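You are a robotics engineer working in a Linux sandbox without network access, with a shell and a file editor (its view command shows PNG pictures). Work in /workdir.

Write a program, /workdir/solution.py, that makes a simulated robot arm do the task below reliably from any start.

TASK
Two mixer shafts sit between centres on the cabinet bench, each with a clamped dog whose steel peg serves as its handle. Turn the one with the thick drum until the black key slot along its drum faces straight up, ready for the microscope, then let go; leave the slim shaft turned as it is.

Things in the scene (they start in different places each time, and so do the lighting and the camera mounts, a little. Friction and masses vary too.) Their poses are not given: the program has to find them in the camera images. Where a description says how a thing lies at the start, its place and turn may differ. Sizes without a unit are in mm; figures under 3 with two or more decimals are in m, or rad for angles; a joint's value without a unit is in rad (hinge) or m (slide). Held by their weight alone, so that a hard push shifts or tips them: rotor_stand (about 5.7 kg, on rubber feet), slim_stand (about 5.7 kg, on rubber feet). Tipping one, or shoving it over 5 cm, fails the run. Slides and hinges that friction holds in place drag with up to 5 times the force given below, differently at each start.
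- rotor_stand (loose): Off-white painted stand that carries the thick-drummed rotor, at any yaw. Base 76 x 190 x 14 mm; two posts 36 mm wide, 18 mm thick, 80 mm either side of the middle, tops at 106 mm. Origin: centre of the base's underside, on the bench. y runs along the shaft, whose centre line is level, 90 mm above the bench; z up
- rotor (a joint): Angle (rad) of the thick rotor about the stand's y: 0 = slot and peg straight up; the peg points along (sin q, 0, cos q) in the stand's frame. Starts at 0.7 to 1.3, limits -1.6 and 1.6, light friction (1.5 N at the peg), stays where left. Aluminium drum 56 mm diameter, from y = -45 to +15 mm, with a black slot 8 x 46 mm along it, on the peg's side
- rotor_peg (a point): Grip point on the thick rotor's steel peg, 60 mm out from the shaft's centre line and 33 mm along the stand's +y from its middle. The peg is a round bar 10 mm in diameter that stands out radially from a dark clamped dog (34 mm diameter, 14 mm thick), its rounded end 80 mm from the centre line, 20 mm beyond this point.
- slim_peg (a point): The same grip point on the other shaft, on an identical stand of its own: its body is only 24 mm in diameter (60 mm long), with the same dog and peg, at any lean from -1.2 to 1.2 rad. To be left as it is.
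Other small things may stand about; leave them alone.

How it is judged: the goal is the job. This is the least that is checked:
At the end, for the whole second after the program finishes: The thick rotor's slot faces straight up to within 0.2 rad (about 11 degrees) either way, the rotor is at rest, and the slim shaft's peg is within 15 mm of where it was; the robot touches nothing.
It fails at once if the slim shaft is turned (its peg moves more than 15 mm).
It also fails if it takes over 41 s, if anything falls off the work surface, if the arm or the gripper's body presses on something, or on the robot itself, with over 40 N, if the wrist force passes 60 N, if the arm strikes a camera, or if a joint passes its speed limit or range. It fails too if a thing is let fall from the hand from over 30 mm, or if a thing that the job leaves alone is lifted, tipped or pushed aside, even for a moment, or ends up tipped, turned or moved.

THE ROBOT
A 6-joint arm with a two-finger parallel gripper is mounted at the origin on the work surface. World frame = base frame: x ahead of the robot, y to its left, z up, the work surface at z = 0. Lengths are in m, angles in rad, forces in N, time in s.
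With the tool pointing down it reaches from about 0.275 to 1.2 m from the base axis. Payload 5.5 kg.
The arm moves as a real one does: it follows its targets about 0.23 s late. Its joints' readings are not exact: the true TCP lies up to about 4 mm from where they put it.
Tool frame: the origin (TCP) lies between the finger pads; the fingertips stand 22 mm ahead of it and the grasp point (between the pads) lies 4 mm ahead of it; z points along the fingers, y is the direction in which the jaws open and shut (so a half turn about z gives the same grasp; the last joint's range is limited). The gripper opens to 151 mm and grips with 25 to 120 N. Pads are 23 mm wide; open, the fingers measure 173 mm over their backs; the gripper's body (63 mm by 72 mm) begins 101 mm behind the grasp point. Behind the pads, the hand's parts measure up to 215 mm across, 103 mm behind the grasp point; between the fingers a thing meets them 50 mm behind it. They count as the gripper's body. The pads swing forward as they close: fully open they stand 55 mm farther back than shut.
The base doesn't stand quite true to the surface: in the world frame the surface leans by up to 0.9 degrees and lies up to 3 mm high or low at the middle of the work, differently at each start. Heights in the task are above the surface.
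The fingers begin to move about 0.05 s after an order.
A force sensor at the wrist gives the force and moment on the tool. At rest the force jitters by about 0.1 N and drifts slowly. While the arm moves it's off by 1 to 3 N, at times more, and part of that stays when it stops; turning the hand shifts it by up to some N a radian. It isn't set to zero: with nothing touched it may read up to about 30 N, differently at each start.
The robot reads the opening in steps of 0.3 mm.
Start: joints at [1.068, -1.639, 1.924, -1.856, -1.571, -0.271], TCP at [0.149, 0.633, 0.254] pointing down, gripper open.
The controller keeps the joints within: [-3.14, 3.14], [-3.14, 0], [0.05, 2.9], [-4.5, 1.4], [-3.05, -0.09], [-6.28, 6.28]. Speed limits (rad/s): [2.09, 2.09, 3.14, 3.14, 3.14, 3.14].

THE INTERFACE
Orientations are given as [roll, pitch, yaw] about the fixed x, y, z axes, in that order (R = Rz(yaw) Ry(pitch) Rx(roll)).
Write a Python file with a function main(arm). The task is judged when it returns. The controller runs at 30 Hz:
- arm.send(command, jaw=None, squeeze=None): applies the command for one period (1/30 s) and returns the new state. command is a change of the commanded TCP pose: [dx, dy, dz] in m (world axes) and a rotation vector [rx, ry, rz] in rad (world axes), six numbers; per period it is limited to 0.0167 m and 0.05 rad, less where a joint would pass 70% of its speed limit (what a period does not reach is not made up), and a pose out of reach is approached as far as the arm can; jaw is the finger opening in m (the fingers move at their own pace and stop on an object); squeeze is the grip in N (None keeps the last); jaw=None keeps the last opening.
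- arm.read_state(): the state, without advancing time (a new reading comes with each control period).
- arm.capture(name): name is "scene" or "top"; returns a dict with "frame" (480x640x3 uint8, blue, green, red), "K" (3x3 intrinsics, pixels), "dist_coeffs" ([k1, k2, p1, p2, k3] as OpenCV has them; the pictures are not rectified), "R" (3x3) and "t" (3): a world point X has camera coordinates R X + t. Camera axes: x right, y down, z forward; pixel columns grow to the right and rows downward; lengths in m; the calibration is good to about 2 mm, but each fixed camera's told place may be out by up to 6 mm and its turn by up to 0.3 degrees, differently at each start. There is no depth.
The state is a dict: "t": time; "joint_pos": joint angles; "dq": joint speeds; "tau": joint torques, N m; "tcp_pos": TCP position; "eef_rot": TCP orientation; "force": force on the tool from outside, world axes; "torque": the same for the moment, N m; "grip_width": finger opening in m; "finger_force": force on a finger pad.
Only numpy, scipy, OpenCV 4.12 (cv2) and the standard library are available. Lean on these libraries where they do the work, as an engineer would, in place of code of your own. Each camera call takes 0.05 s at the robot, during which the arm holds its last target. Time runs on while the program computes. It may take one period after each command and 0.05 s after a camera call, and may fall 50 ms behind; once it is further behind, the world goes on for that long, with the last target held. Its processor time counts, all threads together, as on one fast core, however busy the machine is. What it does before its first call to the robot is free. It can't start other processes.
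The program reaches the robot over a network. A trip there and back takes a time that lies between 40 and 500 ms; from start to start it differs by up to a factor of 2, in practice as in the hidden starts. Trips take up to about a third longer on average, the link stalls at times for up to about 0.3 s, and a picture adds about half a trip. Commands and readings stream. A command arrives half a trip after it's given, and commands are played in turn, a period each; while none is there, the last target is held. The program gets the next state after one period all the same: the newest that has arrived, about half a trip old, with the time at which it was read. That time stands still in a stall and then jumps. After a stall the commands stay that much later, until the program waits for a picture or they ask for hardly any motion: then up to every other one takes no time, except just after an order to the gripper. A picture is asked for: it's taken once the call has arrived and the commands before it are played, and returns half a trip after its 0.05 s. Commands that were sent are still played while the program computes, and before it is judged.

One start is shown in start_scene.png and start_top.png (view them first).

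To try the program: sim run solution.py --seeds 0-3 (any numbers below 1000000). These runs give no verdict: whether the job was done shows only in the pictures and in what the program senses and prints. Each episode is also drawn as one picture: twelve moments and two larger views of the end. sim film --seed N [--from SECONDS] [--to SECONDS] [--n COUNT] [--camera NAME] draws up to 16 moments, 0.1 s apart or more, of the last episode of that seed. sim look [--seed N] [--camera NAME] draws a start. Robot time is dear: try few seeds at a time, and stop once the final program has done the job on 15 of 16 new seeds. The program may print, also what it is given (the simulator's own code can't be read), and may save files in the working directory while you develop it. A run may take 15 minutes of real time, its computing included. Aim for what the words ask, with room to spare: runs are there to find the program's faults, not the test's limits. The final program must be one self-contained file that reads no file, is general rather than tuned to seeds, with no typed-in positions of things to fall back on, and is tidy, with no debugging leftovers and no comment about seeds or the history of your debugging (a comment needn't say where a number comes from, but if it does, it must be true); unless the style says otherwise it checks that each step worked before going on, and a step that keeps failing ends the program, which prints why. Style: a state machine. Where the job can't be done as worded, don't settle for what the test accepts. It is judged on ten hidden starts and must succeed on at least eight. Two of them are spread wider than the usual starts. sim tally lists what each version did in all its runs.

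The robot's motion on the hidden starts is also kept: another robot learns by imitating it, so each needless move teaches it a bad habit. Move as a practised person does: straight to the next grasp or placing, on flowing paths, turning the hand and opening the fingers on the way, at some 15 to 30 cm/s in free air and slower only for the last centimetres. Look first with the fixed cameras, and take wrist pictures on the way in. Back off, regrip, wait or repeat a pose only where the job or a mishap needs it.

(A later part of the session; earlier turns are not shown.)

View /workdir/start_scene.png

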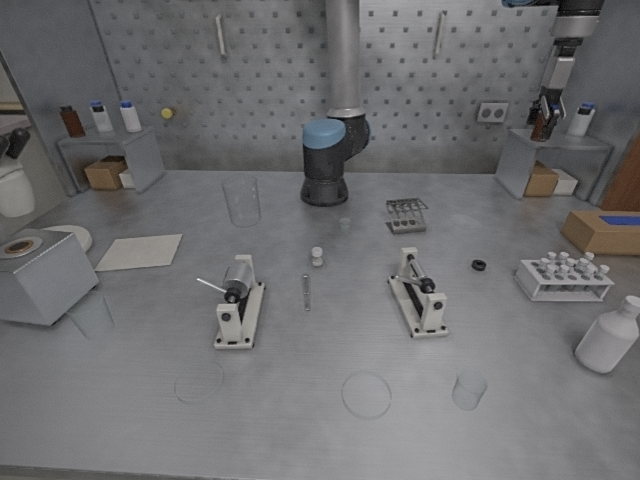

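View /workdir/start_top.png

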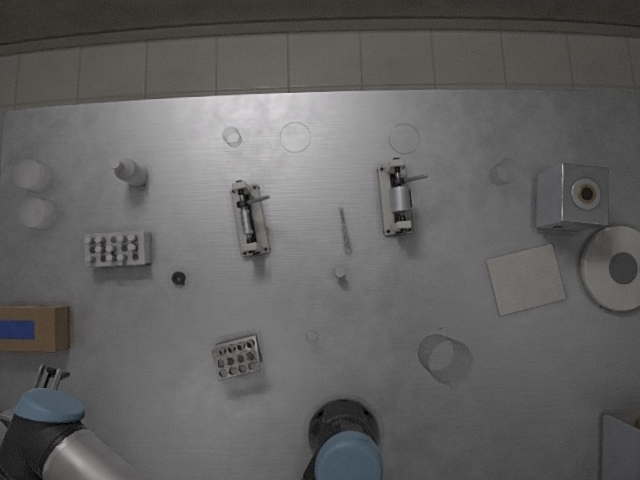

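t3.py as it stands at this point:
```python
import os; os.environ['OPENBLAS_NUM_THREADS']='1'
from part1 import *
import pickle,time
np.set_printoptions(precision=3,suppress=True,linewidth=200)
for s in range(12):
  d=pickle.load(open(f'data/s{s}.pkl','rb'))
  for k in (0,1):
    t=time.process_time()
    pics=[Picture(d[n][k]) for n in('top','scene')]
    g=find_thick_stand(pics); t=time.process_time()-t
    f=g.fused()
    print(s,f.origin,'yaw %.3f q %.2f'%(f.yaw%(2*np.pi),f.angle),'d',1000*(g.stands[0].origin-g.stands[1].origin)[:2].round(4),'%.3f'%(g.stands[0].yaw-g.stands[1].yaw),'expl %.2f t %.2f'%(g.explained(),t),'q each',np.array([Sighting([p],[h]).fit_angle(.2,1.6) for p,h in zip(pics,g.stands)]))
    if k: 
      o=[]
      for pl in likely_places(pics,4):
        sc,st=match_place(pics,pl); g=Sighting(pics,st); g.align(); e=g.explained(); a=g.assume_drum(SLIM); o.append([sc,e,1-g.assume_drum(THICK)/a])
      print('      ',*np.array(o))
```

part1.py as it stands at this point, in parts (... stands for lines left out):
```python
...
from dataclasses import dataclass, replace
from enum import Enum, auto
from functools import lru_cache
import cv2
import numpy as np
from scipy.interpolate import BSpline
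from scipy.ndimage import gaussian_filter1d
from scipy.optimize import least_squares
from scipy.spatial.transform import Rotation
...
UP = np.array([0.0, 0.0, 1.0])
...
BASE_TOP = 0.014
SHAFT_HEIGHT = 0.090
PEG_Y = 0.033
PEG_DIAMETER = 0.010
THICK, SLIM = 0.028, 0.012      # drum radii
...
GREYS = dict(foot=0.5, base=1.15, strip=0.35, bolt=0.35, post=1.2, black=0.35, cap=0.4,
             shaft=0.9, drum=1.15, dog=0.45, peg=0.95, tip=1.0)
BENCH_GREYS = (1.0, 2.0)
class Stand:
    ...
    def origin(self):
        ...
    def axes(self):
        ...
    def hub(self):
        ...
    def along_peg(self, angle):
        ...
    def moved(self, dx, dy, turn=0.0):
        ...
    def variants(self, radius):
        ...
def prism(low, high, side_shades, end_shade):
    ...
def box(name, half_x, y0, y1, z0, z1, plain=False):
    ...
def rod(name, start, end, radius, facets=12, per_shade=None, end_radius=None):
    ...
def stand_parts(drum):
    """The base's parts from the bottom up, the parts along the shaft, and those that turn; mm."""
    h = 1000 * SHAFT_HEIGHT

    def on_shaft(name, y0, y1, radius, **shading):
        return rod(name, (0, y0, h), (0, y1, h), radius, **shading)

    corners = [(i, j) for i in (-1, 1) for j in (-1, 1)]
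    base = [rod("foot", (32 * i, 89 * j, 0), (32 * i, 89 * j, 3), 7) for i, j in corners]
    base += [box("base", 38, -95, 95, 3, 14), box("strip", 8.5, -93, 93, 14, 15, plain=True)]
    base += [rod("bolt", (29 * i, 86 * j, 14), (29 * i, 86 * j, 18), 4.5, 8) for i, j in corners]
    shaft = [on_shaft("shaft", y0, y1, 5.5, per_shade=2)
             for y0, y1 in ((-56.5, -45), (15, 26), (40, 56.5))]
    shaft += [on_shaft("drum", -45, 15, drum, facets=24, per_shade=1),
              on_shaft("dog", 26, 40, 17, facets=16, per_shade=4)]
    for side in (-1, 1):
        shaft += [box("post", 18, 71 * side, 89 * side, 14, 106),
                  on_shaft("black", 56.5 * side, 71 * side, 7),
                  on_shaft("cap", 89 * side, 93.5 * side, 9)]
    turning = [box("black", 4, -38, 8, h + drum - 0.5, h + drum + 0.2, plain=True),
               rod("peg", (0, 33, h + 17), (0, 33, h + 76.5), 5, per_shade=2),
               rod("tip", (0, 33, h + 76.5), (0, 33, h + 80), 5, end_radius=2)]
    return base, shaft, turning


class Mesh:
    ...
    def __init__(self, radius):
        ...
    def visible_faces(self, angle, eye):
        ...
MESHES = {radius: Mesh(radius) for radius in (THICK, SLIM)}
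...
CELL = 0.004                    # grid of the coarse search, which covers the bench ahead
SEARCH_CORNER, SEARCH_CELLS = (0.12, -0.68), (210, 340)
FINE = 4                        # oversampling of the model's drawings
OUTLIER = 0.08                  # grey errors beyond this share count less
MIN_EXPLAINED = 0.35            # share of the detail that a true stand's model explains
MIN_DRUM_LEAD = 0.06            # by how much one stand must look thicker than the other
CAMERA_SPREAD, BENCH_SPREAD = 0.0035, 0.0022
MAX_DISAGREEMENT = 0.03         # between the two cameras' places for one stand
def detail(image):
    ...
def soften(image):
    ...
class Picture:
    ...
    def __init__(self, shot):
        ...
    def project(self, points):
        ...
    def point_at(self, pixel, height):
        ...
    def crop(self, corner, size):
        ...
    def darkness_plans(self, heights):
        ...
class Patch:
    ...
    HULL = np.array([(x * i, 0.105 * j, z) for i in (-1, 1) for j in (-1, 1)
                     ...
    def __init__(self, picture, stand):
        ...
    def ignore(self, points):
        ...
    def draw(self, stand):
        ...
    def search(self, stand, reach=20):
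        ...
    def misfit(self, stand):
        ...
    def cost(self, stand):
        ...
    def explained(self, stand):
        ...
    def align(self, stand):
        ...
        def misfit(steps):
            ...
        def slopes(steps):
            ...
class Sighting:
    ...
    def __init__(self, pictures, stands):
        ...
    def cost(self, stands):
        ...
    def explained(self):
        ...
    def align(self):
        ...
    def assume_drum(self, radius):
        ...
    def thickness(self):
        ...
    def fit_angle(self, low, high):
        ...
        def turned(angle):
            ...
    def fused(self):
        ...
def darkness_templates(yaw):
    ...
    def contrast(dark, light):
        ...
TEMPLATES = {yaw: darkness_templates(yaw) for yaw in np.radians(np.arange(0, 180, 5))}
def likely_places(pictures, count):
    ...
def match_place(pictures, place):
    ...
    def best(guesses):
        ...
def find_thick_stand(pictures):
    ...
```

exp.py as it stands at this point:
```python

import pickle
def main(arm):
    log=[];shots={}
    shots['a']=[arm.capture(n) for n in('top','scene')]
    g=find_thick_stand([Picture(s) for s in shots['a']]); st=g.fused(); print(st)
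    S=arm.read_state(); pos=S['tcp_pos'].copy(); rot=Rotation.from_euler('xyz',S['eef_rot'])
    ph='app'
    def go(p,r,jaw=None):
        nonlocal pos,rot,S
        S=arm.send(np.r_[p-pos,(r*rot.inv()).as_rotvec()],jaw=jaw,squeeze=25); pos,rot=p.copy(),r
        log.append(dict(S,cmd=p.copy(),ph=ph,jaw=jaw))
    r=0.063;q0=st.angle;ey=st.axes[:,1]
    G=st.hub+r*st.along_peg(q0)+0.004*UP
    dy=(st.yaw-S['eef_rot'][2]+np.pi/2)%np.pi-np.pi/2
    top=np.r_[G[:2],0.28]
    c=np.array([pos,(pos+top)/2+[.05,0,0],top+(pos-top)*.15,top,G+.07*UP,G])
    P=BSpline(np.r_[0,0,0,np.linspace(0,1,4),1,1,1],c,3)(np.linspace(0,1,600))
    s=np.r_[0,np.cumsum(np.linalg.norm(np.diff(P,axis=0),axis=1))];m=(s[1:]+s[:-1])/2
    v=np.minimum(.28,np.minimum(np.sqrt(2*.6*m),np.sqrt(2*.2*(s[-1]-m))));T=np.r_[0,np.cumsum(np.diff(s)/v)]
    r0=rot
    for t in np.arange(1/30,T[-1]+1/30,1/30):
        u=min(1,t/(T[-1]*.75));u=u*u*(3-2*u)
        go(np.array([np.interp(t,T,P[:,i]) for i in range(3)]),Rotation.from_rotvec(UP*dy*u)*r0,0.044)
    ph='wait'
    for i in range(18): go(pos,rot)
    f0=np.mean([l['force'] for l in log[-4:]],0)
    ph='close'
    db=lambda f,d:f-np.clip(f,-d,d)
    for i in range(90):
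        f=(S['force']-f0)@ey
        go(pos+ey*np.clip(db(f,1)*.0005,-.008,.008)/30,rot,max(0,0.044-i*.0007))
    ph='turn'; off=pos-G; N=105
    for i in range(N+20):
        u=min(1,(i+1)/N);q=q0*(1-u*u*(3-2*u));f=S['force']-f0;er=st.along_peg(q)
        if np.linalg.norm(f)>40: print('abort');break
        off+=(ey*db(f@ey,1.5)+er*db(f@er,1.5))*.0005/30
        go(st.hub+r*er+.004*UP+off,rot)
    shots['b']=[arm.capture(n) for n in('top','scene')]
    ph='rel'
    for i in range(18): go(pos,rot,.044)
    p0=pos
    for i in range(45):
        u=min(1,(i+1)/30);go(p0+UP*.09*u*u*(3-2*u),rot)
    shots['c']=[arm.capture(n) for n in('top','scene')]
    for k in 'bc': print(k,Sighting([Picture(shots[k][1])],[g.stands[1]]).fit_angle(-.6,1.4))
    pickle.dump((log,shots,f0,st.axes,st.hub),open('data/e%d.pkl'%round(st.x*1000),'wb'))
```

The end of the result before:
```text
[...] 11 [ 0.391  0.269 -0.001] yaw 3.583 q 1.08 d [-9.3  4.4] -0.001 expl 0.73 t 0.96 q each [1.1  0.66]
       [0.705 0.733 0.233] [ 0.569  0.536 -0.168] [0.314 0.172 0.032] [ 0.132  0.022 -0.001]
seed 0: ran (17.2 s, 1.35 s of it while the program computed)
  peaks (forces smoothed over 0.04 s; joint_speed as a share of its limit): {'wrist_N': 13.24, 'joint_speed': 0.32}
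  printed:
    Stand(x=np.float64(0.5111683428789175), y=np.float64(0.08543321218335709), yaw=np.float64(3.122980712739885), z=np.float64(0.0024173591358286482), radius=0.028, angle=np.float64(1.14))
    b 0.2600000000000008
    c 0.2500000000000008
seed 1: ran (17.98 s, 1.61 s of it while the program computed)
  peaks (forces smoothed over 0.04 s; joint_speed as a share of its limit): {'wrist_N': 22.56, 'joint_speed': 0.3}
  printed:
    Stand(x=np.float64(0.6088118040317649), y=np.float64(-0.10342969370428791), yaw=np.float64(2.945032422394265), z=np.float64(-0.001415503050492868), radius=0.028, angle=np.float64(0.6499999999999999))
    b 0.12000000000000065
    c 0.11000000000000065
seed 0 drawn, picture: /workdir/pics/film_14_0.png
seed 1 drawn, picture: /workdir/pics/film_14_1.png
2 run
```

```bash
cd /workdir; cat > pl.py <<'E'
import pickle,sys,numpy as np
np.set_printoptions(precision=1,suppress=True,linewidth=200,floatmode='fixed')
for n in sys.argv[1:]:
    log,shots,f0,A,hub=pickle.load(open(f'data/e{n}.pkl','rb'))
    L=[l for l in log if l['ph']!='app']
    print(n,[(round(l['t'],1),round(l['grip_width']*1000)) for l in log[:60:8]])
    for l in log[len(log)-len(L)-20:-40:4]:
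        print('%.2f'%l['t'],l['ph'],'cmd',(l['cmd']-hub)@A*1000,'tcp',(l['tcp_pos']-hub)@A*1000,'F',(l['force']-f0)@A,'w %.1f'%(l['grip_width']*1000),l['jaw'] and round(l['jaw']*1000,1),round(l['finger_force'],1))
E
python3 pl.py 511 609; python3 -c "import matplotlib"
```

View /workdir/pics/film_14_1.png

```text
511 [(1.4, 151), (1.7, 130), (1.9, 82), (2.2, 44), (2.5, 44), (2.7, 44), (3.0, 44), (3.3, 44)]
4.39 app cmd [57.3 -0.2 73.6] tcp [ 59.7  -6.3 126.8] F [ 0.9 -0.9 -0.4] w 44.0 44.0 0.0
4.53 app cmd [57.3 -0.0 57.9] tcp [ 57.9  -2.3 102.4] F [-0.9 -1.2 -1.0] w 44.0 44.0 0.0
4.67 app cmd [57.2 -0.0 45.6] tcp [57.3 -0.8 82.1] F [-0.3  1.3 -1.0] w 44.0 44.0 0.0
4.80 app cmd [57.2 -0.0 37.0] tcp [57.1 -0.3 65.1] F [ 0.4  0.5 -1.0] w 44.0 44.0 0.0
4.94 app cmd [57.2 -0.0 31.9] tcp [57.1 -0.1 50.9] F [-0.9 -0.3  0.4] w 44.0 44.0 0.0
5.08 wait cmd [57.2 -0.0 30.3] tcp [57.2 -0.0 41.1] F [-0.2  0.6 -1.3] w 44.0 None 0.0
5.20 wait cmd [57.2 -0.0 30.3] tcp [57.3 -0.0 35.2] F [ 0.0  0.9 -0.7] w 44.0 None 0.0
5.34 wait cmd [57.2 -0.0 30.3] tcp [57.3 -0.0 31.9] F [-0.1 -0.2 -0.2] w 44.0 None 0.0
5.46 wait cmd [57.2 -0.0 30.3] tcp [57.3 -0.0 30.9] F [0.1 0.1 0.0] w 44.0 None 0.0
5.59 wait cmd [57.2 -0.0 30.3] tcp [57.2  0.0 30.6] F [ 0.1 -0.1 -0.0] w 44.0 None 0.0
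5.73 close cmd [57.2 -0.0 30.3] tcp [57.3 -0.0 30.4] F [-0.2  0.1  0.2] w 44.0 42.6 0.0
5.88 close cmd [57.2 -0.0 30.3] tcp [57.3  0.0 30.4] F [-0.1  0.1  0.0] w 42.7 39.8 0.0
6.01 close cmd [57.2 -0.0 30.3] tcp [57.2  0.0 30.4] F [-0.0 -0.1 -0.0] w 39.9 37.0 0.0
6.14 close cmd [57.2 -0.0 30.3] tcp [57.3 -0.0 30.3] F [-0.1 -0.0 -0.0] w 37.0 34.2 0.0
6.28 close cmd [57.2 -0.0 30.3] tcp [57.3 -0.0 30.3] F [-0.1 -0.0 -0.0] w 34.5 31.4 0.0
6.41 close cmd [57.2 -0.0 30.3] tcp [57.3 -0.0 30.3] F [-0.2 -0.1 -0.1] w 31.6 28.6 0.0
6.54 close cmd [57.2 -0.0 30.3] tcp [57.3  0.0 30.3] F [-0.1 -0.1 -0.0] w 28.7 25.8 0.0
6.67 close cmd [57.2 -0.0 30.3] tcp [57.3 -0.0 30.3] F [-0.1 -0.1  0.0] w 25.8 23.0 0.0
6.79 close cmd [57.2 -0.0 30.3] tcp [57.2 -0.0 30.4] F [-0.2 -0.1 -0.1] w 23.3 20.2 0.0
6.93 close cmd [57.2 -0.0 30.3] tcp [57.3 -0.0 30.3] F [-0.1 -0.1  0.0] w 20.4 17.4 0.0
7.08 close cmd [57.2 -0.0 30.3] tcp [57.3 -0.0 30.3] F [-0.1 -0.1 -0.0] w 17.5 14.6 0.0
7.20 close cmd [57.2 -0.0 30.3] tcp [57.3 -0.0 30.3] F [-0.1 -0.2 -0.1] w 15.0 11.8 0.0
7.34 close cmd [57.2 -0.0 30.3] tcp [57.3  0.0 30.3] F [-0.2  0.7  0.2] w 11.8 9.0 0.3
7.47 close cmd [57.2  0.2 30.3] tcp [57.2  0.6 30.5] F [2.2 8.3 2.6] w 9.3 6.2 7.0
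7.59 close cmd [57.2  0.7 30.3] tcp [57.2  0.7 30.5] F [3.3 7.5 3.9] w 7.7 3.4 24.7
7.74 close cmd [57.2  1.1 30.3] tcp [57.2  0.8 30.6] F [3.2 5.3 4.1] w 7.7 0.6 24.7
7.88 close cmd [57.2  1.3 30.3] tcp [57.2  0.9 30.5] F [2.8 2.3 4.1] w 7.7 0 24.7
8.01 close cmd [57.2  1.3 30.3] tcp [57.3  1.0 30.5] F [ 2.7 -0.1  4.2] w 7.7 0 24.7
8.14 close cmd [57.2  1.3 30.3] tcp [57.3  1.1 30.4] F [ 2.4 -1.8  4.3] w 7.7 0 24.8
8.28 close cmd [57.2  1.2 30.3] tcp [57.3  1.1 30.4] F [ 2.3 -2.5  4.2] w 7.7 0 24.8
8.41 close cmd [57.2  1.1 30.3] tcp [57.3  1.1 30.4] F [ 2.4 -2.4  4.3] w 7.7 0 24.8
8.52 close cmd [57.2  1.1 30.3] tcp [57.3  1.1 30.4] F [ 2.4 -2.3  4.2] w 7.7 0 24.8
8.68 turn cmd [57.3  1.0 30.3] tcp [57.3  1.1 30.4] F [ 2.5 -1.8  4.1] w 7.7 None 24.8
8.80 turn cmd [57.2  1.0 30.8] tcp [57.3  1.0 30.4] F [ 2.3 -1.3  4.0] w 7.7 None 24.7
8.94 turn cmd [56.9  1.0 31.8] tcp [57.3  1.0 30.5] F [ 0.4 -0.5  0.3] w 7.7 None 24.7
9.07 turn cmd [56.2  1.0 33.1] tcp [57.3  1.0 30.8] F [-1.6  0.3 -3.3] w 7.7 None 24.8
9.20 turn cmd [55.1  1.0 34.9] tcp [57.1  0.9 31.4] F [-2.0  0.6 -5.1] w 7.7 None 24.9
9.34 turn cmd [53.7  1.0 36.9] tcp [56.7  0.9 32.5] F [-1.0  0.6 -7.0] w 7.7 None 24.9
9.45 turn cmd [52.1  1.0 39.1] tcp [56.2  0.9 33.6] F [ 1.3  1.3 -7.7] w 7.7 None 25.0
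9.61 turn cmd [50.2  1.0 41.6] tcp [55.1  0.9 35.5] F [ 5.3  2.5 -5.4] w 7.7 None 25.2
9.73 turn cmd [48.1  1.1 44.3] tcp [54.2  0.9 37.0] F [ 8.7  2.9 -5.1] w 7.7 None 25.3
9.88 turn cmd [45.8  1.2 47.2] tcp [52.7  0.9 39.2] F [11.2  2.8 -3.3] w 7.7 None 25.5
10.01 turn cmd [43.3  1.2 50.1] tcp [50.9  1.0 41.7] F [12.8  2.4 -3.0] w 7.7 None 25.5
10.12 turn cmd [40.5  1.3 53.0] tcp [49.0  1.0 44.1] F [11.6  1.9 -2.7] w 7.7 None 25.5
10.28 turn cmd [37.5  1.3 55.6] tcp [46.3  1.1 47.3] F [11.5  2.7 -3.0] w 7.7 None 25.3
10.39 turn cmd [34.1  1.4 58.0] tcp [43.9  1.2 49.9] F [ 9.3  1.6 -3.4] w 7.7 None 25.3
10.53 turn cmd [30.6  1.4 60.1] tcp [40.7  1.2 52.8] F [10.2  2.1 -2.2] w 7.7 None 25.3
10.68 turn cmd [27.0  1.4 62.0] tcp [37.3  1.3 55.6] F [10.9  2.2  1.0] w 7.7 None 25.5
10.80 turn cmd [23.5  1.5 63.8] tcp [34.1  1.3 57.8] F [13.5  2.7  2.7] w 7.7 None 25.7
10.94 turn cmd [20.1  1.5 65.4] tcp [30.3  1.4 60.1] F [11.3  1.9  3.6] w 7.7 None 25.8
11.07 turn cmd [16.7  1.5 66.8] tcp [26.7  1.5 62.1] F [11.1  1.7  3.3] w 7.7 None 25.8
11.21 turn cmd [13.5  1.6 67.8] tcp [23.1  1.5 63.8] F [9.9 0.9 2.5] w 7.7 None 25.7
11.34 turn cmd [10.5  1.6 68.5] tcp [19.7  1.5 65.3] F [10.4  1.6  2.6] w 7.7 None 25.8
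11.47 turn cmd [ 7.9  1.6 69.0] tcp [16.3  1.6 66.6] F [8.7 1.8 1.9] w 7.7 None 25.9
11.61 turn cmd [ 5.6  1.6 69.3] tcp [13.2  1.6 67.6] F [9.4 2.0 4.3] w 7.7 None 26.0
11.74 turn cmd [ 3.7  1.7 69.7] tcp [10.3  1.7 68.3] F [8.7 2.9 5.3] w 7.7 None 26.2
11.87 turn cmd [ 2.3  1.7 70.1] tcp [ 7.9  1.7 68.8] F [9.0 1.9 4.8] w 7.7 None 26.1
12.01 turn cmd [ 1.4  1.7 70.3] tcp [ 5.6  1.7 69.2] F [9.0 1.9 5.1] w 7.7 None 26.3
12.14 turn cmd [ 1.1  1.8 70.5] tcp [ 4.0  1.7 69.5] F [8.5 1.6 3.9] w 7.7 None 26.1
12.27 turn cmd [ 1.1  1.8 70.6] tcp [ 3.0  1.8 69.7] F [8.1 1.3 1.9] w 7.7 None 25.8
12.40 turn cmd [ 1.1  1.8 70.6] tcp [ 2.4  1.7 69.8] F [8.3 1.4 0.3] w 7.7 None 25.6
12.53 turn cmd [ 1.1  1.8 70.6] tcp [ 2.2  1.7 69.8] F [ 7.2  1.4 -1.3] w 7.7 None 25.4
12.68 turn cmd [ 1.1  1.8 70.6] tcp [ 2.2  1.7 69.9] F [ 7.2  1.6 -1.6] w 7.7 None 25.4
12.81 turn cmd [ 1.1  1.8 70.6] tcp [ 2.2  1.8 69.9] F [ 7.1  1.4 -1.7] w 7.7 None 25.4
13.27 rel cmd [ 1.1  1.8 70.6] tcp [ 2.2  1.7 69.9] F [ 7.2  1.5 -1.6] w 7.7 44.0 25.4
13.42 rel cmd [ 1.1  1.8 70.6] tcp [ 1.2  1.7 70.6] F [ 0.2 -0.4  0.3] w 28.4 44.0 0.0
13.55 rel cmd [ 1.1  1.8 70.6] tcp [ 1.1  1.7 70.7] F [ 0.3 -0.3  0.1] w 44.0 44.0 0.0
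13.68 rel cmd [ 1.1  1.8 70.6] tcp [ 1.1  1.7 70.6] F [ 0.4 -0.4  0.1] w 44.0 44.0 0.0
13.82 rel cmd [ 1.1  1.8 71.8] tcp [ 1.1  1.7 70.6] F [ 0.2 -0.3  0.1] w 44.0 None 0.0
609 [(1.5, 151), (1.8, 131), (2.0, 82), (2.3, 44), (2.6, 44), (2.8, 44), (3.1, 44), (3.4, 44)]
5.20 app cmd [38.3 -0.2 95.0] tcp [ 43.1  -6.7 141.3] F [-0.4  0.6  0.5] w 44.0 44.0 0.0
5.34 app cmd [38.2 -0.0 79.7] tcp [ 39.7  -2.4 118.6] F [ 0.1  1.5 -0.3] w 44.0 44.0 0.0
5.47 app cmd [38.1 -0.0 68.0] tcp [38.6 -0.8 99.7] F [-0.6  0.4 -0.3] w 44.0 44.0 0.0
5.61 app cmd [38.1 -0.0 59.9] tcp [38.1 -0.2 84.1] F [-0.2 -0.6 -0.6] w 44.0 44.0 0.0
5.74 app cmd [38.1 -0.0 55.3] tcp [38.1 -0.1 71.7] F [-0.0 -0.5 -0.4] w 44.0 44.0 0.0
5.88 wait cmd [38.1 -0.0 54.2] tcp [38.1  0.0 62.9] F [-0.3  0.2 -0.3] w 44.0 None 0.0
6.01 wait cmd [38.1 -0.0 54.2] tcp [38.2  0.0 57.6] F [-0.0  0.2  0.1] w 44.0 None 0.0
6.14 wait cmd [38.1 -0.0 54.2] tcp [38.2 -0.0 55.3] F [-0.5 -0.2 -0.0] w 44.0 None 0.0
6.28 wait cmd [38.1 -0.0 54.2] tcp [38.1 -0.0 54.5] F [-0.2  0.1  0.2] w 44.0 None 0.0
6.39 wait cmd [38.1 -0.0 54.2] tcp [38.1  0.0 54.3] F [-0.0  0.0  0.1] w 44.0 None 0.0
6.54 close cmd [38.1 -0.0 54.2] tcp [38.1  0.0 54.2] F [-0.1  0.0 -0.0] w 44.0 42.6 0.0
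6.67 close cmd [38.1 -0.0 54.2] tcp [38.1  0.0 54.2] F [-0.3  0.1 -0.0] w 42.4 39.8 0.0
6.81 close cmd [38.1 -0.0 54.2] tcp [38.1  0.0 54.1] F [-0.2 -0.1 -0.0] w 39.6 37.0 0.0
6.93 close cmd [38.1 -0.0 54.2] tcp [38.1  0.0 54.1] F [-0.1 -0.0  0.0] w 37.0 34.2 0.0
7.07 close cmd [38.1 -0.0 54.2] tcp [38.1  0.0 54.1] F [-0.2 -0.0  0.0] w 34.1 31.4 0.0
7.21 close cmd [38.1 -0.0 54.2] tcp [38.1  0.0 54.1] F [-0.2  0.1  0.1] w 31.3 28.6 0.0
7.34 close cmd [38.1 -0.0 54.2] tcp [38.1  0.0 54.1] F [-0.2 -0.1  0.1] w 28.4 25.8 0.0
7.47 close cmd [38.1 -0.0 54.2] tcp [38.1  0.0 54.1] F [-0.2  0.0  0.1] w 25.5 23.0 0.0
7.59 close cmd [38.1 -0.0 54.2] tcp [38.1 -0.0 54.1] F [-0.2  0.1  0.0] w 23.3 20.2 0.0
7.74 close cmd [38.1 -0.0 54.2] tcp [38.1  0.0 54.1] F [-0.3  0.0  0.2] w 19.8 17.4 0.0
7.87 close cmd [38.1 -0.0 54.2] tcp [38.1  0.0 54.1] F [-0.2  0.0  0.2] w 17.5 14.6 0.0
8.01 close cmd [38.1 -0.0 54.2] tcp [38.1  0.0 54.1] F [0.1 1.0 0.7] w 14.4 11.8 1.0
8.13 close cmd [38.1  0.3 54.2] tcp [38.1  0.7 54.3] F [1.0 9.0 0.7] w 12.1 9.0 4.4
8.27 close cmd [38.1  1.1 54.2] tcp [38.0  1.5 54.5] F [ 2.6 17.1  1.1] w 9.3 6.2 8.8
8.40 close cmd [38.1  2.1 54.2] tcp [38.0  1.7 54.6] F [ 4.0 13.2  5.2] w 8.3 3.4 24.7
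8.54 close cmd [38.1  2.7 54.2] tcp [38.0  2.0 54.6] F [4.3 6.9 6.6] w 8.3 0.6 24.8
8.67 close cmd [38.1  3.0 54.2] tcp [38.0  2.2 54.5] F [4.6 1.3 8.3] w 8.3 0 25.0
8.80 close cmd [38.1  2.9 54.2] tcp [38.0  2.4 54.5] F [ 4.5 -3.0  9.4] w 8.3 0 25.2
8.94 close cmd [38.1  2.7 54.2] tcp [38.0  2.5 54.5] F [ 4.7 -5.1 10.2] w 8.3 0 25.3
9.07 close cmd [38.1  2.5 54.2] tcp [38.0  2.6 54.5] F [ 4.7 -5.2 10.2] w 8.3 0 25.3
9.20 close cmd [38.1  2.2 54.2] tcp [38.0  2.4 54.5] F [ 4.5 -4.6 10.1] w 8.3 0 25.2
9.34 close cmd [38.1  2.0 54.2] tcp [38.0  2.3 54.5] F [ 4.6 -2.7  9.5] w 8.3 0 25.2
9.47 turn cmd [38.2  1.9 54.3] tcp [38.0  2.3 54.5] F [ 4.4 -1.0  9.1] w 8.3 None 25.1
9.61 turn cmd [38.3  1.9 54.9] tcp [38.0  2.2 54.5] F [4.1 0.2 8.2] w 8.3 None 25.0
9.74 turn cmd [38.1  1.9 55.5] tcp [38.1  2.2 54.6] F [0.5 1.3 2.5] w 8.3 None 24.6
9.88 turn cmd [37.3  1.9 56.0] tcp [38.2  2.1 54.7] F [-3.7  2.5 -6.3] w 8.0 None 24.8
10.01 turn cmd [36.1  2.0 56.2] tcp [38.2  2.0 54.9] F [ -5.1   3.6 -12.4] w 8.0 None 25.0
10.13 turn cmd [34.5  2.2 56.3] tcp [37.9  2.1 55.0] F [ -1.6   4.0 -10.9] w 8.0 None 25.2
10.28 turn cmd [33.0  2.3 57.0] tcp [37.2  2.1 55.2] F [ 8.3  3.5 -1.4] w 8.0 None 26.5
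10.41 turn cmd [31.7  2.4 58.3] tcp [36.3  2.2 55.5] F [18.7  2.1  8.1] w 8.0 None 27.9
10.53 turn cmd [30.5  2.5 60.2] tcp [35.3  2.3 56.0] F [20.0  1.5  7.4] w 8.0 None 27.8
10.67 turn cmd [29.0  2.5 61.8] tcp [34.0  2.3 57.0] F [13.9  1.0 -0.2] w 8.0 None 26.9
10.81 turn cmd [27.1  2.5 62.7] tcp [32.4  2.2 58.4] F [  6.1   1.5 -10.9] w 8.0 None 25.5
10.94 turn cmd [24.8  2.5 63.1] tcp [30.8  2.2 59.7] F [  4.0   1.3 -12.8] w 8.0 None 25.1
11.07 turn cmd [22.5  2.5 63.5] tcp [29.0  2.2 60.7] F [ 8.2  1.2 -7.2] w 8.0 None 25.7
11.21 turn cmd [20.2  2.5 64.3] tcp [26.9  2.2 61.6] F [13.5  0.5  1.5] w 8.0 None 26.8
11.34 turn cmd [18.1  2.5 65.4] tcp [24.6  2.3 62.5] F [15.6 -1.0  5.8] w 8.0 None 27.6
11.47 turn cmd [16.1  2.5 66.5] tcp [22.3  2.3 63.4] F [14.9 -0.2  4.9] w 8.0 None 27.6
11.61 turn cmd [13.9  2.5 67.4] tcp [20.2  2.2 64.2] F [13.1 -0.1  0.8] w 8.0 None 27.2
11.74 turn cmd [11.8  2.5 67.8] tcp [18.1  2.2 65.1] F [11.0  0.5 -2.2] w 8.0 None 26.8
11.86 turn cmd [ 9.8  2.5 68.1] tcp [16.2  2.2 65.8] F [10.9  0.4 -2.0] w 8.0 None 26.8
12.01 turn cmd [ 7.9  2.5 68.4] tcp [13.8  2.2 66.5] F [10.9  0.4 -0.2] w 8.0 None 27.1
12.12 turn cmd [ 6.2  2.5 68.6] tcp [12.0  2.3 67.0] F [12.0 -0.5  1.9] w 8.0 None 27.4
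12.28 turn cmd [ 4.7  2.5 68.9] tcp [ 9.7  2.2 67.4] F [12.8 -1.1  3.6] w 8.0 None 27.8
12.41 turn cmd [ 3.3  2.5 69.2] tcp [ 7.9  2.3 67.8] F [12.3 -0.8  5.2] w 8.0 None 28.0
12.54 turn cmd [ 2.3  2.5 69.5] tcp [ 6.3  2.3 68.1] F [12.4 -1.1  5.2] w 8.0 None 28.0
12.68 turn cmd [ 1.5  2.5 69.8] tcp [ 5.0  2.2 68.3] F [11.8 -1.3  3.9] w 8.0 None 27.9
12.81 turn cmd [ 1.0  2.5 69.9] tcp [ 4.0  2.2 68.6] F [12.1 -0.9  2.1] w 8.0 None 27.8
12.94 turn cmd [ 0.8  2.5 69.9] tcp [ 3.2  2.2 68.7] F [11.0 -0.9  1.0] w 8.0 None 27.6
13.07 turn cmd [ 0.8  2.5 69.9] tcp [ 2.7  2.2 68.8] F [10.6 -0.8  0.2] w 8.0 None 27.6
13.21 turn cmd [ 0.8  2.5 69.9] tcp [ 2.4  2.2 68.8] F [11.6 -0.5  1.1] w 8.0 None 27.6
13.34 turn cmd [ 0.8  2.5 69.9] tcp [ 2.3  2.2 68.8] F [10.8 -0.6  0.3] w 8.0 None 27.5
13.47 turn cmd [ 0.8  2.5 69.9] tcp [ 2.2  2.2 68.9] F [11.0 -0.5  0.4] w 8.0 None 27.5
13.61 turn cmd [ 0.8  2.5 69.9] tcp [ 2.3  2.2 68.9] F [10.9 -0.6  0.4] w 8.0 None 27.5
14.03 rel cmd [ 0.8  2.5 69.9] tcp [ 2.2  2.2 68.8] F [ 0.2  0.5 -3.1] w 10.5 44.0 0.0
14.16 rel cmd [ 0.8  2.5 69.9] tcp [ 0.8  2.5 69.8] F [-0.5 -0.1  0.5] w 31.6 44.0 0.0
14.28 rel cmd [ 0.8  2.5 69.9] tcp [ 0.8  2.5 69.9] F [-0.4 -0.1  0.1] w 44.0 44.0 0.0
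14.43 rel cmd [ 0.8  2.5 69.9] tcp [ 0.8  2.5 69.9] F [-0.5  0.0  0.1] w 44.0 44.0 0.0
14.56 rel cmd [ 0.8  2.5 71.0] tcp [ 0.8  2.5 69.9] F [-0.4 -0.0  0.1] w 44.0 None 0.0
Traceback (most recent call last):
  File "<string>", line 1, in <module>
    import matplotlib
ModuleNotFoundError: No module named 'matplotlib'
```

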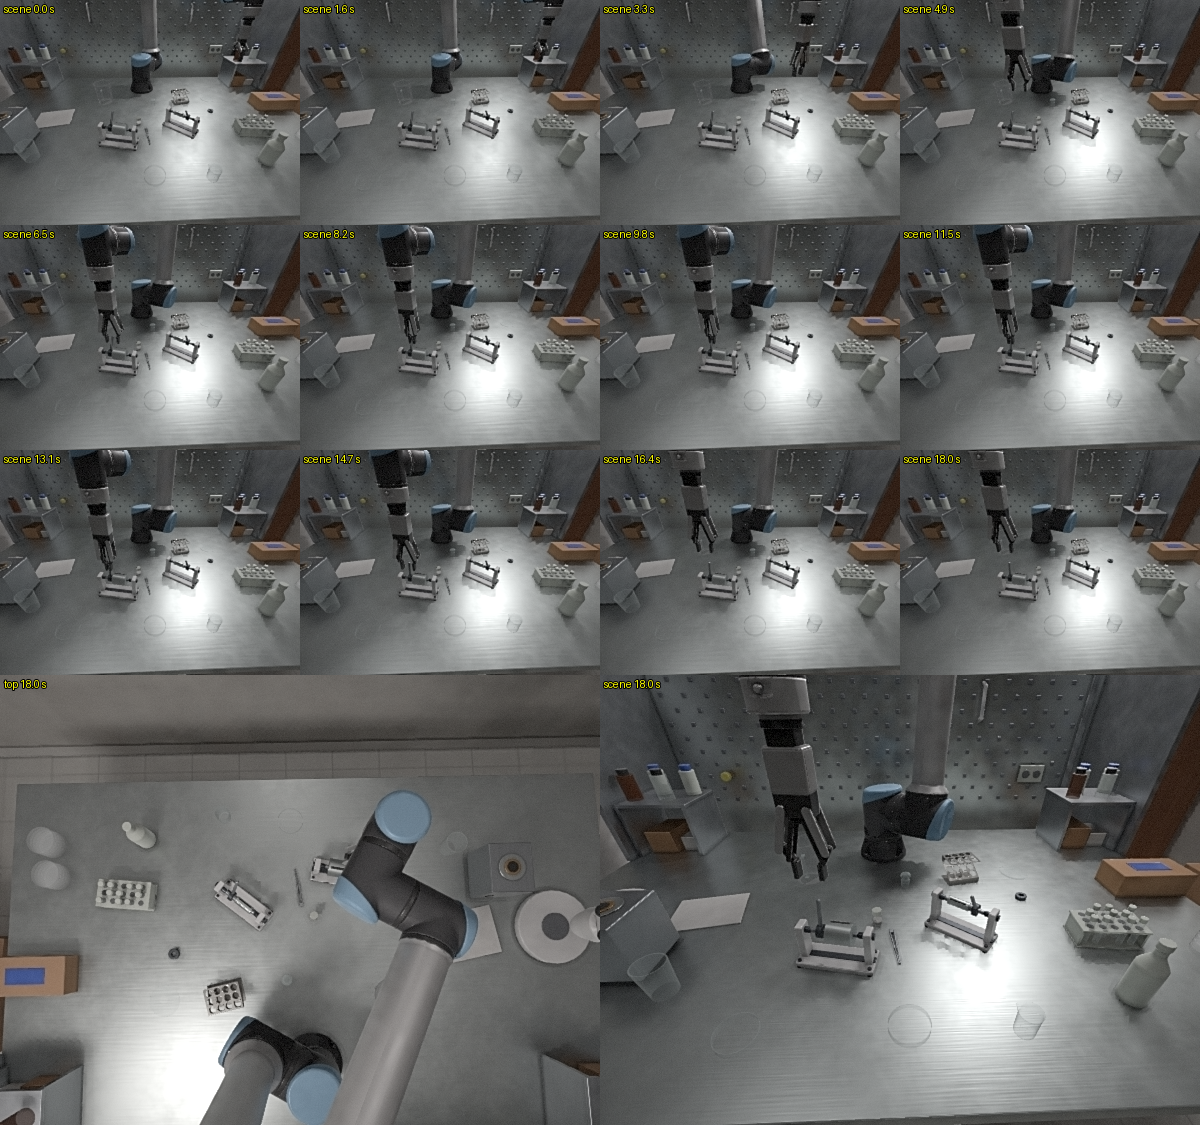

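```bash
cd /workdir; python3 - <<'E'
s=open('part1.py').read()
def R(a,b):
    global s
    assert a in s,a
    s=s.replace(a,b)
R('''    turning = [box("black", 4, -38, 8, h + drum - 0.5, h + drum + 0.2, plain=True),
''','''    slot_face = box("black", 4, -38, 8, h, h + drum + 0.4, plain=True)[-1]
    turning = [[slot_face],
''')
open('part1.py','w').write(s)
E
python3 t3.py | grep yaw | awk 'NR%2'
cat > part2.py <<'E'


# ----------------------------------------------------------------------- motion

PERIOD = 1 / 30
SPEED, SPEED_UP, SLOW_DOWN = 0.28, 0.6, 0.25    # in free air: m/s, m/s^2, m/s^2
TRAVEL_HEIGHT = 0.26            # keeps the fingertips above an upright peg
BASE_CLEARANCE = 0.42           # the middle of a path stays this far from the base axis
LIFT = 0.07
FINGERTIP = 0.022               # ahead of the TCP
BITE = 0.010                    # how far above the fingertips the peg is held
GRIP_RADIUS = 0.070             # near its end the peg swivels easily between the pads
DEEP_GRIP_RADIUS = 0.060        # after a miss or a slip
OPENING, SQUEEZE = 0.038, 25.0
CLOSING_SPEED = 0.022
TOUCH_FORCE, HOLD_FORCE, MAX_FORCE = 1.0, 15.0, 35.0
GIVE, GIVE_RATE = 4e-5, 2.5e-4  # yielding to the wrist force: m/N and m/(N s)
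TRIM_ANGLE, DONE_ANGLE = 0.07, 0.12
MAX_TRIES = 3
LAST_REACH, LAST_TRIM = 27.0, 34.0              # latest times to begin these, s


class StepFailed(Exception):
    """A step did not have the effect it should have."""


def ease(fraction):
    fraction = np.clip(fraction, 0.0, 1.0)
    return fraction ** 2 * (3 - 2 * fraction)


def timed_path(corners, slow_down):
    """One position per period along the smooth curve that rounds off these corners."""
    degree = min(3, len(corners) - 1)
    knots = np.pad(np.linspace(0, 1, len(corners) - degree + 1), degree, "edge")
    points = BSpline(knots, np.array(corners), degree)(np.linspace(0, 1, 600))
    steps = np.linalg.norm(np.diff(points, axis=0), axis=1)
    gone = np.cumsum(steps) - steps / 2
    speeds = np.sqrt(2 * np.minimum(SPEED_UP * gone, slow_down * (steps.sum() - gone)))
    times = np.r_[0.0, np.cumsum(steps / np.minimum(speeds, SPEED))]
    ticks = np.arange(PERIOD, times[-1] + PERIOD, PERIOD)
    return np.column_stack([np.interp(ticks, times, column) for column in points.T])


class Hand:
    """The downward-pointing hand, commanded by position, yaw and opening."""

    def __init__(self, arm):
        self.arm = arm
        self.state = arm.read_state()
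        self.target, self.yaw = self.position, self.state["eef_rot"][2]
        self.fresh = True       # whether the last period brought a new reading
        self.rest_force = np.array(self.state["force"])

    @property
    def position(self):
        return np.array(self.state["tcp_pos"])

    @property
    def force(self):
        return self.state["force"] - self.rest_force

    @property
    def width(self):
        return self.state["grip_width"]

    def holds_peg(self):
        return self.state["finger_force"] > HOLD_FORCE and abs(self.width - PEG_DIAMETER) < 0.006

    def zero_force(self, share=1.0):
        self.rest_force = self.rest_force + share * self.force

    def check_force(self):
        if np.linalg.norm(self.force) > MAX_FORCE:
            raise StepFailed(f"the hand met {np.linalg.norm(self.force):.0f} N")

    def step(self, target=None, yaw=None, jaw=None):
        target = self.target if target is None else target
        yaw = self.yaw if yaw is None else yaw
        state = self.arm.send([*(target - self.target), 0.0, 0.0, yaw - self.yaw],
                              jaw=jaw, squeeze=SQUEEZE)
        self.fresh = state["t"] > self.state["t"]
        self.state, self.target, self.yaw = state, target, yaw

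    def until(self, done, seconds, complaint):
        """Yield the time, once per period, until done() is true; fail if it takes too long."""
        for elapsed in np.arange(PERIOD, seconds, PERIOD):
            if done():
                return
            yield elapsed
        raise StepFailed(complaint)

    def arrive(self, within):
        for _ in self.until(lambda: np.linalg.norm(self.position - self.target) < within,
                            1.5, "the hand did not arrive"):
            self.step()


# ---------------------------------------------------------------- state machine

class State(Enum):
    LOOK = auto()
    REACH = auto()
    GRIP = auto()
    TURN = auto()
    CHECK = auto()
    LET_GO = auto()
    VERIFY = auto()
    DONE = auto()
    FAILED = auto()


class Job:
    """Each state's method does its step, checks the result and returns the next state."""

    def __init__(self, arm):
        self.arm, self.hand = arm, Hand(arm)
        self.stand = None       # the thick rotor's stand, where the arm finds it
        self.in_scene = None    # the same stand, where the scene camera sees it
        self.grip_radius = GRIP_RADIUS
        self.trims = 0
        self.failures = dict.fromkeys(State, 0)
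        self.trouble = None

    def run(self):
        # state: (its step, the state that recovers from its failure)
        table = {State.LOOK: (self.look, State.LOOK),
                 State.REACH: (self.reach, State.LET_GO),
                 State.GRIP: (self.grip, State.LET_GO),
                 State.TURN: (self.turn, State.LET_GO),
                 State.CHECK: (self.check, State.LET_GO),
                 State.LET_GO: (self.let_go, State.LET_GO),
                 State.VERIFY: (self.verify, State.VERIFY)}
        state = State.LOOK
        while state in table:
            step, recovery = table[state]
            try:
                state = step()
            except StepFailed as failure:
                self.note_failure(state, failure)
                stuck = recovery is state and self.failures[state] >= MAX_TRIES
                state = State.FAILED if stuck else recovery
        if state is State.DONE:
            print(f"Done: the slot is {self.stand.angle:+.2f} rad from straight up.")
        else:
            print(f"Gave up, out of tries or time. {self.trouble}")

    def note_failure(self, state, why):
        self.failures[state] += 1
        self.trouble = f"{state.name} failed: {why}."
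        print(self.trouble)

    def look(self):
        """Find the stand with the thick drum, and its peg, with both fixed cameras."""
        shots = [self.arm.capture(name) for name in ("top", "scene")]
        sighting = find_thick_stand([Picture(shot) for shot in shots])
        if sighting is None:
            raise StepFailed("could not make out one thick and one slim shaft")
        self.stand, self.in_scene = sighting.fused(), sighting.stands[1]
        print(f"Thick rotor at ({self.stand.x:.3f}, {self.stand.y:.3f}), "
              f"yaw {self.stand.yaw:.2f}, turned {self.stand.angle:.2f} rad.")
        return State.REACH

    def reach(self):
        """Sweep over and down astride the peg, turning and narrowing the jaws on the way."""
        hand = self.hand
        if self.failures[State.GRIP] or self.failures[State.TURN]:
            self.grip_radius = DEEP_GRIP_RADIUS
        start, start_yaw, goal = hand.target, hand.yaw, self.hold_point(self.stand.angle)
        above = np.array([*goal[:2], min(start[2], TRAVEL_HEIGHT)])
        corners = [start, above, goal + 0.04 * UP, goal]
        if np.linalg.norm(above - start) > 0.1:
            middle = (start + above) / 2
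            middle[:2] *= max(1.0, BASE_CLEARANCE / np.linalg.norm(middle[:2]))
            corners[1:1] = [middle, above + 0.3 * (middle - above)]
        turn = (self.stand.yaw - start_yaw + np.pi / 2) % np.pi - np.pi / 2
        path = timed_path(corners, SLOW_DOWN)
        for i, point in enumerate(path):
            hand.step(point, start_yaw + turn * ease(i / (0.7 * len(path))), OPENING)
            hand.check_force()
        hand.arrive(0.002)
        return State.GRIP

    def grip(self):
        """Close gently until a pad touches, centre the hand on the peg, and pinch it."""
        hand, shaft = self.hand, self.stand.axes[:, 1]
        hand.zero_force()
        jaw = OPENING
        for _ in hand.until(lambda: hand.state["finger_force"] > TOUCH_FORCE,
                            4.0, "the pads did not touch the peg"):
            if hand.width < PEG_DIAMETER / 2:
                raise StepFailed("the jaws closed on nothing")
            if hand.state["finger_force"] < 0.1 * TOUCH_FORCE:
                hand.zero_force(0.3)
            jaw = max(jaw - CLOSING_SPEED * PERIOD, hand.width - 0.004)
            hand.step(jaw=jaw)

        side = np.sign(hand.force @ shaft)
        peg = hand.position @ shaft + side * max(0.0, hand.width - PEG_DIAMETER) / 2
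        start, shift = hand.target, (peg - hand.target @ shaft) * shaft
        for elapsed in hand.until(hand.holds_peg, 2.5, "the jaws did not take hold of the peg"):
            off_centre = abs(peg - hand.position @ shaft)
            jaw = PEG_DIAMETER + 2 * off_centre if jaw > 0 and off_centre > 0.0007 else 0.0
            hand.step(start + shift * ease(elapsed / 0.2), jaw=jaw)
            hand.check_force()
        self.stand = self.stand.moved(*shift[:2])
        self.trims = 0
        return State.TURN

    def turn(self):
        """Carry the peg along its arc to the top, yielding along the peg and along the shaft."""
        hand, shaft, first = self.hand, self.stand.axes[:, 1], self.stand.angle
        offset, strain = hand.target - self.hold_point(first), np.zeros(3)
        periods = round((0.6 + 1.8 * abs(first)) / PERIOD)
        for angle in first * (1 - ease(np.arange(1, periods + 1) / periods)):
            if hand.fresh:
                blocked = np.array([shaft, self.stand.along_peg(angle)])
                strain += 0.5 * (blocked.T @ blocked @ hand.force - strain)
                offset += GIVE_RATE * PERIOD * strain
            hand.step(self.hold_point(angle) + offset + GIVE * strain)
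            hand.check_force()
            if not hand.holds_peg():
                raise StepFailed("the peg slipped out")
        hand.arrive(0.003)
        return State.CHECK

    def check(self):
        """Look at the slot while still holding the peg, and turn on only if it is clearly off."""
        self.measure_rotor()
        self.trims += 1
        may_trim = self.trims < MAX_TRIES and self.hand.state["t"] < LAST_TRIM
        print(f"Holding the peg at {self.stand.angle:+.2f} rad.")
        return State.TURN if abs(self.stand.angle) > TRIM_ANGLE and may_trim else State.LET_GO

    def let_go(self):
        """Open the jaws and lift the hand clear of the peg."""
        hand = self.hand
        hand.step(jaw=OPENING)
        for _ in hand.until(lambda: hand.width > 2 * PEG_DIAMETER, 1.5, "the jaws did not open"):
            hand.step()
        clear = max(hand.target[2] + 0.01, self.hold_point(0.0)[2] + LIFT)
        for point in timed_path([hand.target, [*hand.target[:2], clear]], SPEED_UP):
            hand.step(point)
        hand.arrive(0.01)
        return State.VERIFY

    def verify(self):
        """With the hand clear, see whether the slot faces up; if not, take the peg again."""
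        self.measure_rotor()
        if abs(self.stand.angle) <= DONE_ANGLE:
            return State.DONE
        self.note_failure(State.VERIFY, f"the slot is still {self.stand.angle:+.2f} rad off")
        spent = max(self.failures.values()) >= MAX_TRIES or self.hand.state["t"] > LAST_REACH
        return State.FAILED if spent else State.REACH

    def hold_point(self, angle):
        """The TCP's place for holding the peg with the rotor at this angle."""
        held = self.stand.hub + self.grip_radius * self.stand.along_peg(angle)
        return held + (FINGERTIP - BITE) * UP

    def measure_rotor(self):
        """Update the stand and its rotor from the scene camera; the arm hides the top view."""
        sighting = Sighting([Picture(self.arm.capture("scene"))], [self.in_scene])
        fingers = np.array([(x * i, y * j, z) for i in (-1, 1) for j in (-1, 1) for x, y, z in
                            ((0.014, 0.018, -FINGERTIP - 0.003), (0.020, 0.045, 0.06))])
        discrepancy = self.in_scene.origin - self.stand.origin
        sighting.patches[0].ignore(self.hand.target + discrepancy + fingers @ self.stand.axes.T)
        sighting.stands = [replace(self.in_scene, angle=0.0)]
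        sighting.align()
        angle = sighting.fit_angle(-0.8, 1.6)
        if sighting.explained() < MIN_EXPLAINED:
            raise StepFailed("the scene camera has lost sight of the stand")
        shift = sighting.stands[0].origin - self.in_scene.origin
        self.in_scene = sighting.stands[0]
        self.stand = replace(self.stand.moved(*shift[:2]), angle=angle)


def main(arm):
    Job(arm).run()
E
cat > logw.py <<'E'


import pickle
class Spy:
    def __init__(s,arm): s.arm=arm; s.log=[]; s.shots=[]; s.ph=''; s.cmd=np.array(arm.read_state()['tcp_pos'])
    def read_state(s): return s.arm.read_state()
    def capture(s,n):
        c=s.arm.capture(n); s.shots.append((s.ph,n,c)); return c
    def send(s,c,jaw=None,squeeze=None):
        S=s.arm.send(c,jaw=jaw,squeeze=squeeze); s.cmd=s.cmd+c[:3]; s.log.append(dict(S,cmd=s.cmd,ph=s.ph,jaw=jaw,f0=s.job.hand.rest_force)); return S
def main(arm):
    a=Spy(arm); j=a.job=Job(a); H=[]
    for n in 'look reach grip turn check let_go verify'.split():
        def w(f=getattr(j,n),n=n):
            a.ph=n; r=f(); H.append((n,dict(vars(j.stand)),dict(vars(j.in_scene)),j.stand.axes,j.stand.hub))
            if n=='look': PERTURB(j)
            return r
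        setattr(j,n,w)
    j.run(); L=list(a.log)
    print('y shift %.1f'%(1000*(H[2][4]-H[1][4])@H[0][3][:,1]),'stand moved',[round(1000*(H[-1][2][k]-H[0][2][k]),1) for k in('x','y','yaw')])
    if FINAL:
        a.ph='away'; h=j.hand; p=Rotation.from_rotvec(.8*UP).apply(h.target)+.05*UP
        for q in timed_path([h.target,p],.6): h.step(q)
        h.arrive(.005)
        P=[Picture(a.capture(n)) for n in('top','scene')]
        out=[]
        for p in P:
            s=replace(j.stand,angle=0.,z=0.); g=Sighting([p],[Patch(p,s).search(s,8)[1]]); g.align(); g.fit_angle(-.6,1.4); g.align(); out.append(round(g.fit_angle(-.6,1.4),3))
        print('clear view top/scene',out)
    n=round(H[0][1]['x']*1000)*1000+round(abs(H[0][1]['y'])*1000); print('log',n)
    pickle.dump((L,a.shots,H),open('data/e%d.pkl'%n,'wb'))
FINAL=True
def PERTURB(j): pass
E
cat > pl.py <<'E'
import pickle,sys,numpy as np
np.set_printoptions(precision=1,suppress=True,linewidth=200,floatmode='fixed')
for n in sys.argv[1:]:
    log,shots,H=pickle.load(open(f'data/e{n}.pkl','rb')); A,hub=H[0][3:]
    print(n,[(b['ph'],round(b['t'],2)) for a,b in zip([{'ph':0}]+log,log) if a['ph']!=b['ph']])
    for l in [l for l in log if l['finger_force']>0][::3]:
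        F=(l['force']-l['f0'])@A
        print('%.2f'%l['t'],l['ph'],'cmd',(l['cmd']-hub)@A*1000,'tcp',(l['tcp_pos']-hub)@A*1000,'F',F,'w %.1f'%(l['grip_width']*1000),l['jaw'] and round(l['jaw']*1000,1),round(l['finger_force'],1))
E
cat part1.py part2.py logw.py > dev.py; sim run dev.py --seeds 0-3
```

```text
0 [0.511 0.085 0.002] yaw 3.122 q 1.15 d [19.7  2.5] -0.025 expl 0.69 t 1.17 q each [1.17 1.34]
1 [ 0.609 -0.103 -0.001] yaw 2.944 q 0.64 d [-11.8  10.8] 0.004 expl 0.70 t 1.22 q each [0.65 0.77]
2 [0.638 0.196 0.001] yaw 3.944 q 1.09 d [ 8.1 -2.6] -0.010 expl 0.75 t 1.19 q each [1.09 1.09]
3 [ 0.535 -0.27  -0.001] yaw 0.156 q 0.77 d [-4.7 -6.6] -0.003 expl 0.77 t 1.15 q each [0.75 0.78]
4 [0.581 0.269 0.001] yaw 3.607 q 1.02 d [11.8  0.1] -0.009 expl 0.65 t 1.19 q each [1.01 1.02]
5 [ 0.479 -0.097 -0.   ] yaw 5.176 q 1.32 d [-2.5  3.5] -0.004 expl 0.73 t 1.17 q each [1.33 1.32]
6 [0.458 0.117 0.   ] yaw 5.717 q 0.79 d [ 0.6 -0.7] -0.006 expl 0.71 t 1.10 q each [0.8  0.79]
7 [ 0.48  -0.242  0.001] yaw 4.658 q 1.02 d [ 6.9 -3.6] -0.005 expl 0.74 t 1.16 q each [0.96 1.01]
8 [ 0.466  0.258 -0.001] yaw 1.556 q 1.00 d [-11.1  -1.8] -0.001 expl 0.73 t 1.06 q each [0.99 1.  ]
9 [ 0.494 -0.1    0.001] yaw 1.450 q 0.97 d [8.5 1.4] -0.004 expl 0.78 t 1.08 q each [0.96 0.97]
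10 [0.661 0.241 0.   ] yaw 4.136 q 1.28 d [-0.5 -5.6] -0.003 expl 0.72 t 1.21 q each [1.21 1.29]
11 [ 0.391  0.269 -0.001] yaw 3.582 q 1.08 d [-9.1  4.1] 0.002 expl 0.78 t 1.04 q each [1.08 1.08]
seed 0: ran (17.3 s, 2.39 s of it while the program computed)
  peaks (forces smoothed over 0.04 s; joint_speed as a share of its limit): {'wrist_N': 16.49, 'joint_speed': 0.33}
  printed:
    Thick rotor at (0.511, 0.085), yaw 3.12, turned 1.15 rad.
    Holding the peg at +0.17 rad.
    Holding the peg at +0.04 rad.
    Done: the slot is +0.04 rad from straight up.
    y shift 0.9 stand moved [np.float64(-0.2), np.float64(0.4), np.float64(-8.0)]
    clear view top/scene [np.float64(-0.01), np.float64(0.03)]
    log 511085
seed 1: ran (16.52 s, 2.78 s of it while the program computed)
  peaks (forces smoothed over 0.04 s; joint_speed as a share of its limit): {'wrist_N': 15.85, 'joint_speed': 0.32}
  printed:
    Thick rotor at (0.609, -0.103), yaw 2.94, turned 0.64 rad.
    Holding the peg at +0.03 rad.
    Done: the slot is +0.03 rad from straight up.
    y shift 2.2 stand moved [np.float64(0.0), np.float64(0.0), np.float64(-0.3)]
    clear view top/scene [np.float64(0.06), np.float64(0.03)]
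    log 609103
seed 2: ran (17.78 s, 2.9 s of it while the program computed)
  peaks (forces smoothed over 0.04 s; joint_speed as a share of its limit): {'wrist_N': 9.15, 'joint_speed': 0.25}
  printed:
    Thick rotor at (0.638, 0.196), yaw 3.94, turned 1.09 rad.
    Holding the peg at +0.10 rad.
    Holding the peg at -0.02 rad.
    Done: the slot is -0.03 rad from straight up.
    y shift -1.2 stand moved [np.float64(0.1), np.float64(0.0), np.float64(-0.4)]
    clear view top/scene [np.float64(0.0), np.float64(-0.04)]
    log 638196
seed 3: ran (17.67 s, 2.59 s of it while the program computed)
  peaks (forces smoothed over 0.04 s; joint_speed as a share of its limit): {'wrist_N': 6.62, 'joint_speed': 0.33}
  printed:
    Thick rotor at (0.535, -0.270), yaw 6.44, turned 0.77 rad.
    Holding the peg at +0.08 rad.
    Holding the peg at +0.01 rad.
    Done: the slot is +0.00 rad from straight up.
    y shift 0.3 stand moved [np.float64(-0.0), np.float64(0.1), np.float64(0.8)]
    clear view top/scene [np.float64(-0.05), np.float64(0.0)]
    log 535270
seed 0 drawn, picture: /workdir/pics/film_18_0.png
seed 1 drawn, picture: /workdir/pics/film_18_1.png
seed 2 drawn, picture: /workdir/pics/film_18_2.png
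seed 3 drawn, picture: /workdir/pics/film_18_3.png
4 run
```

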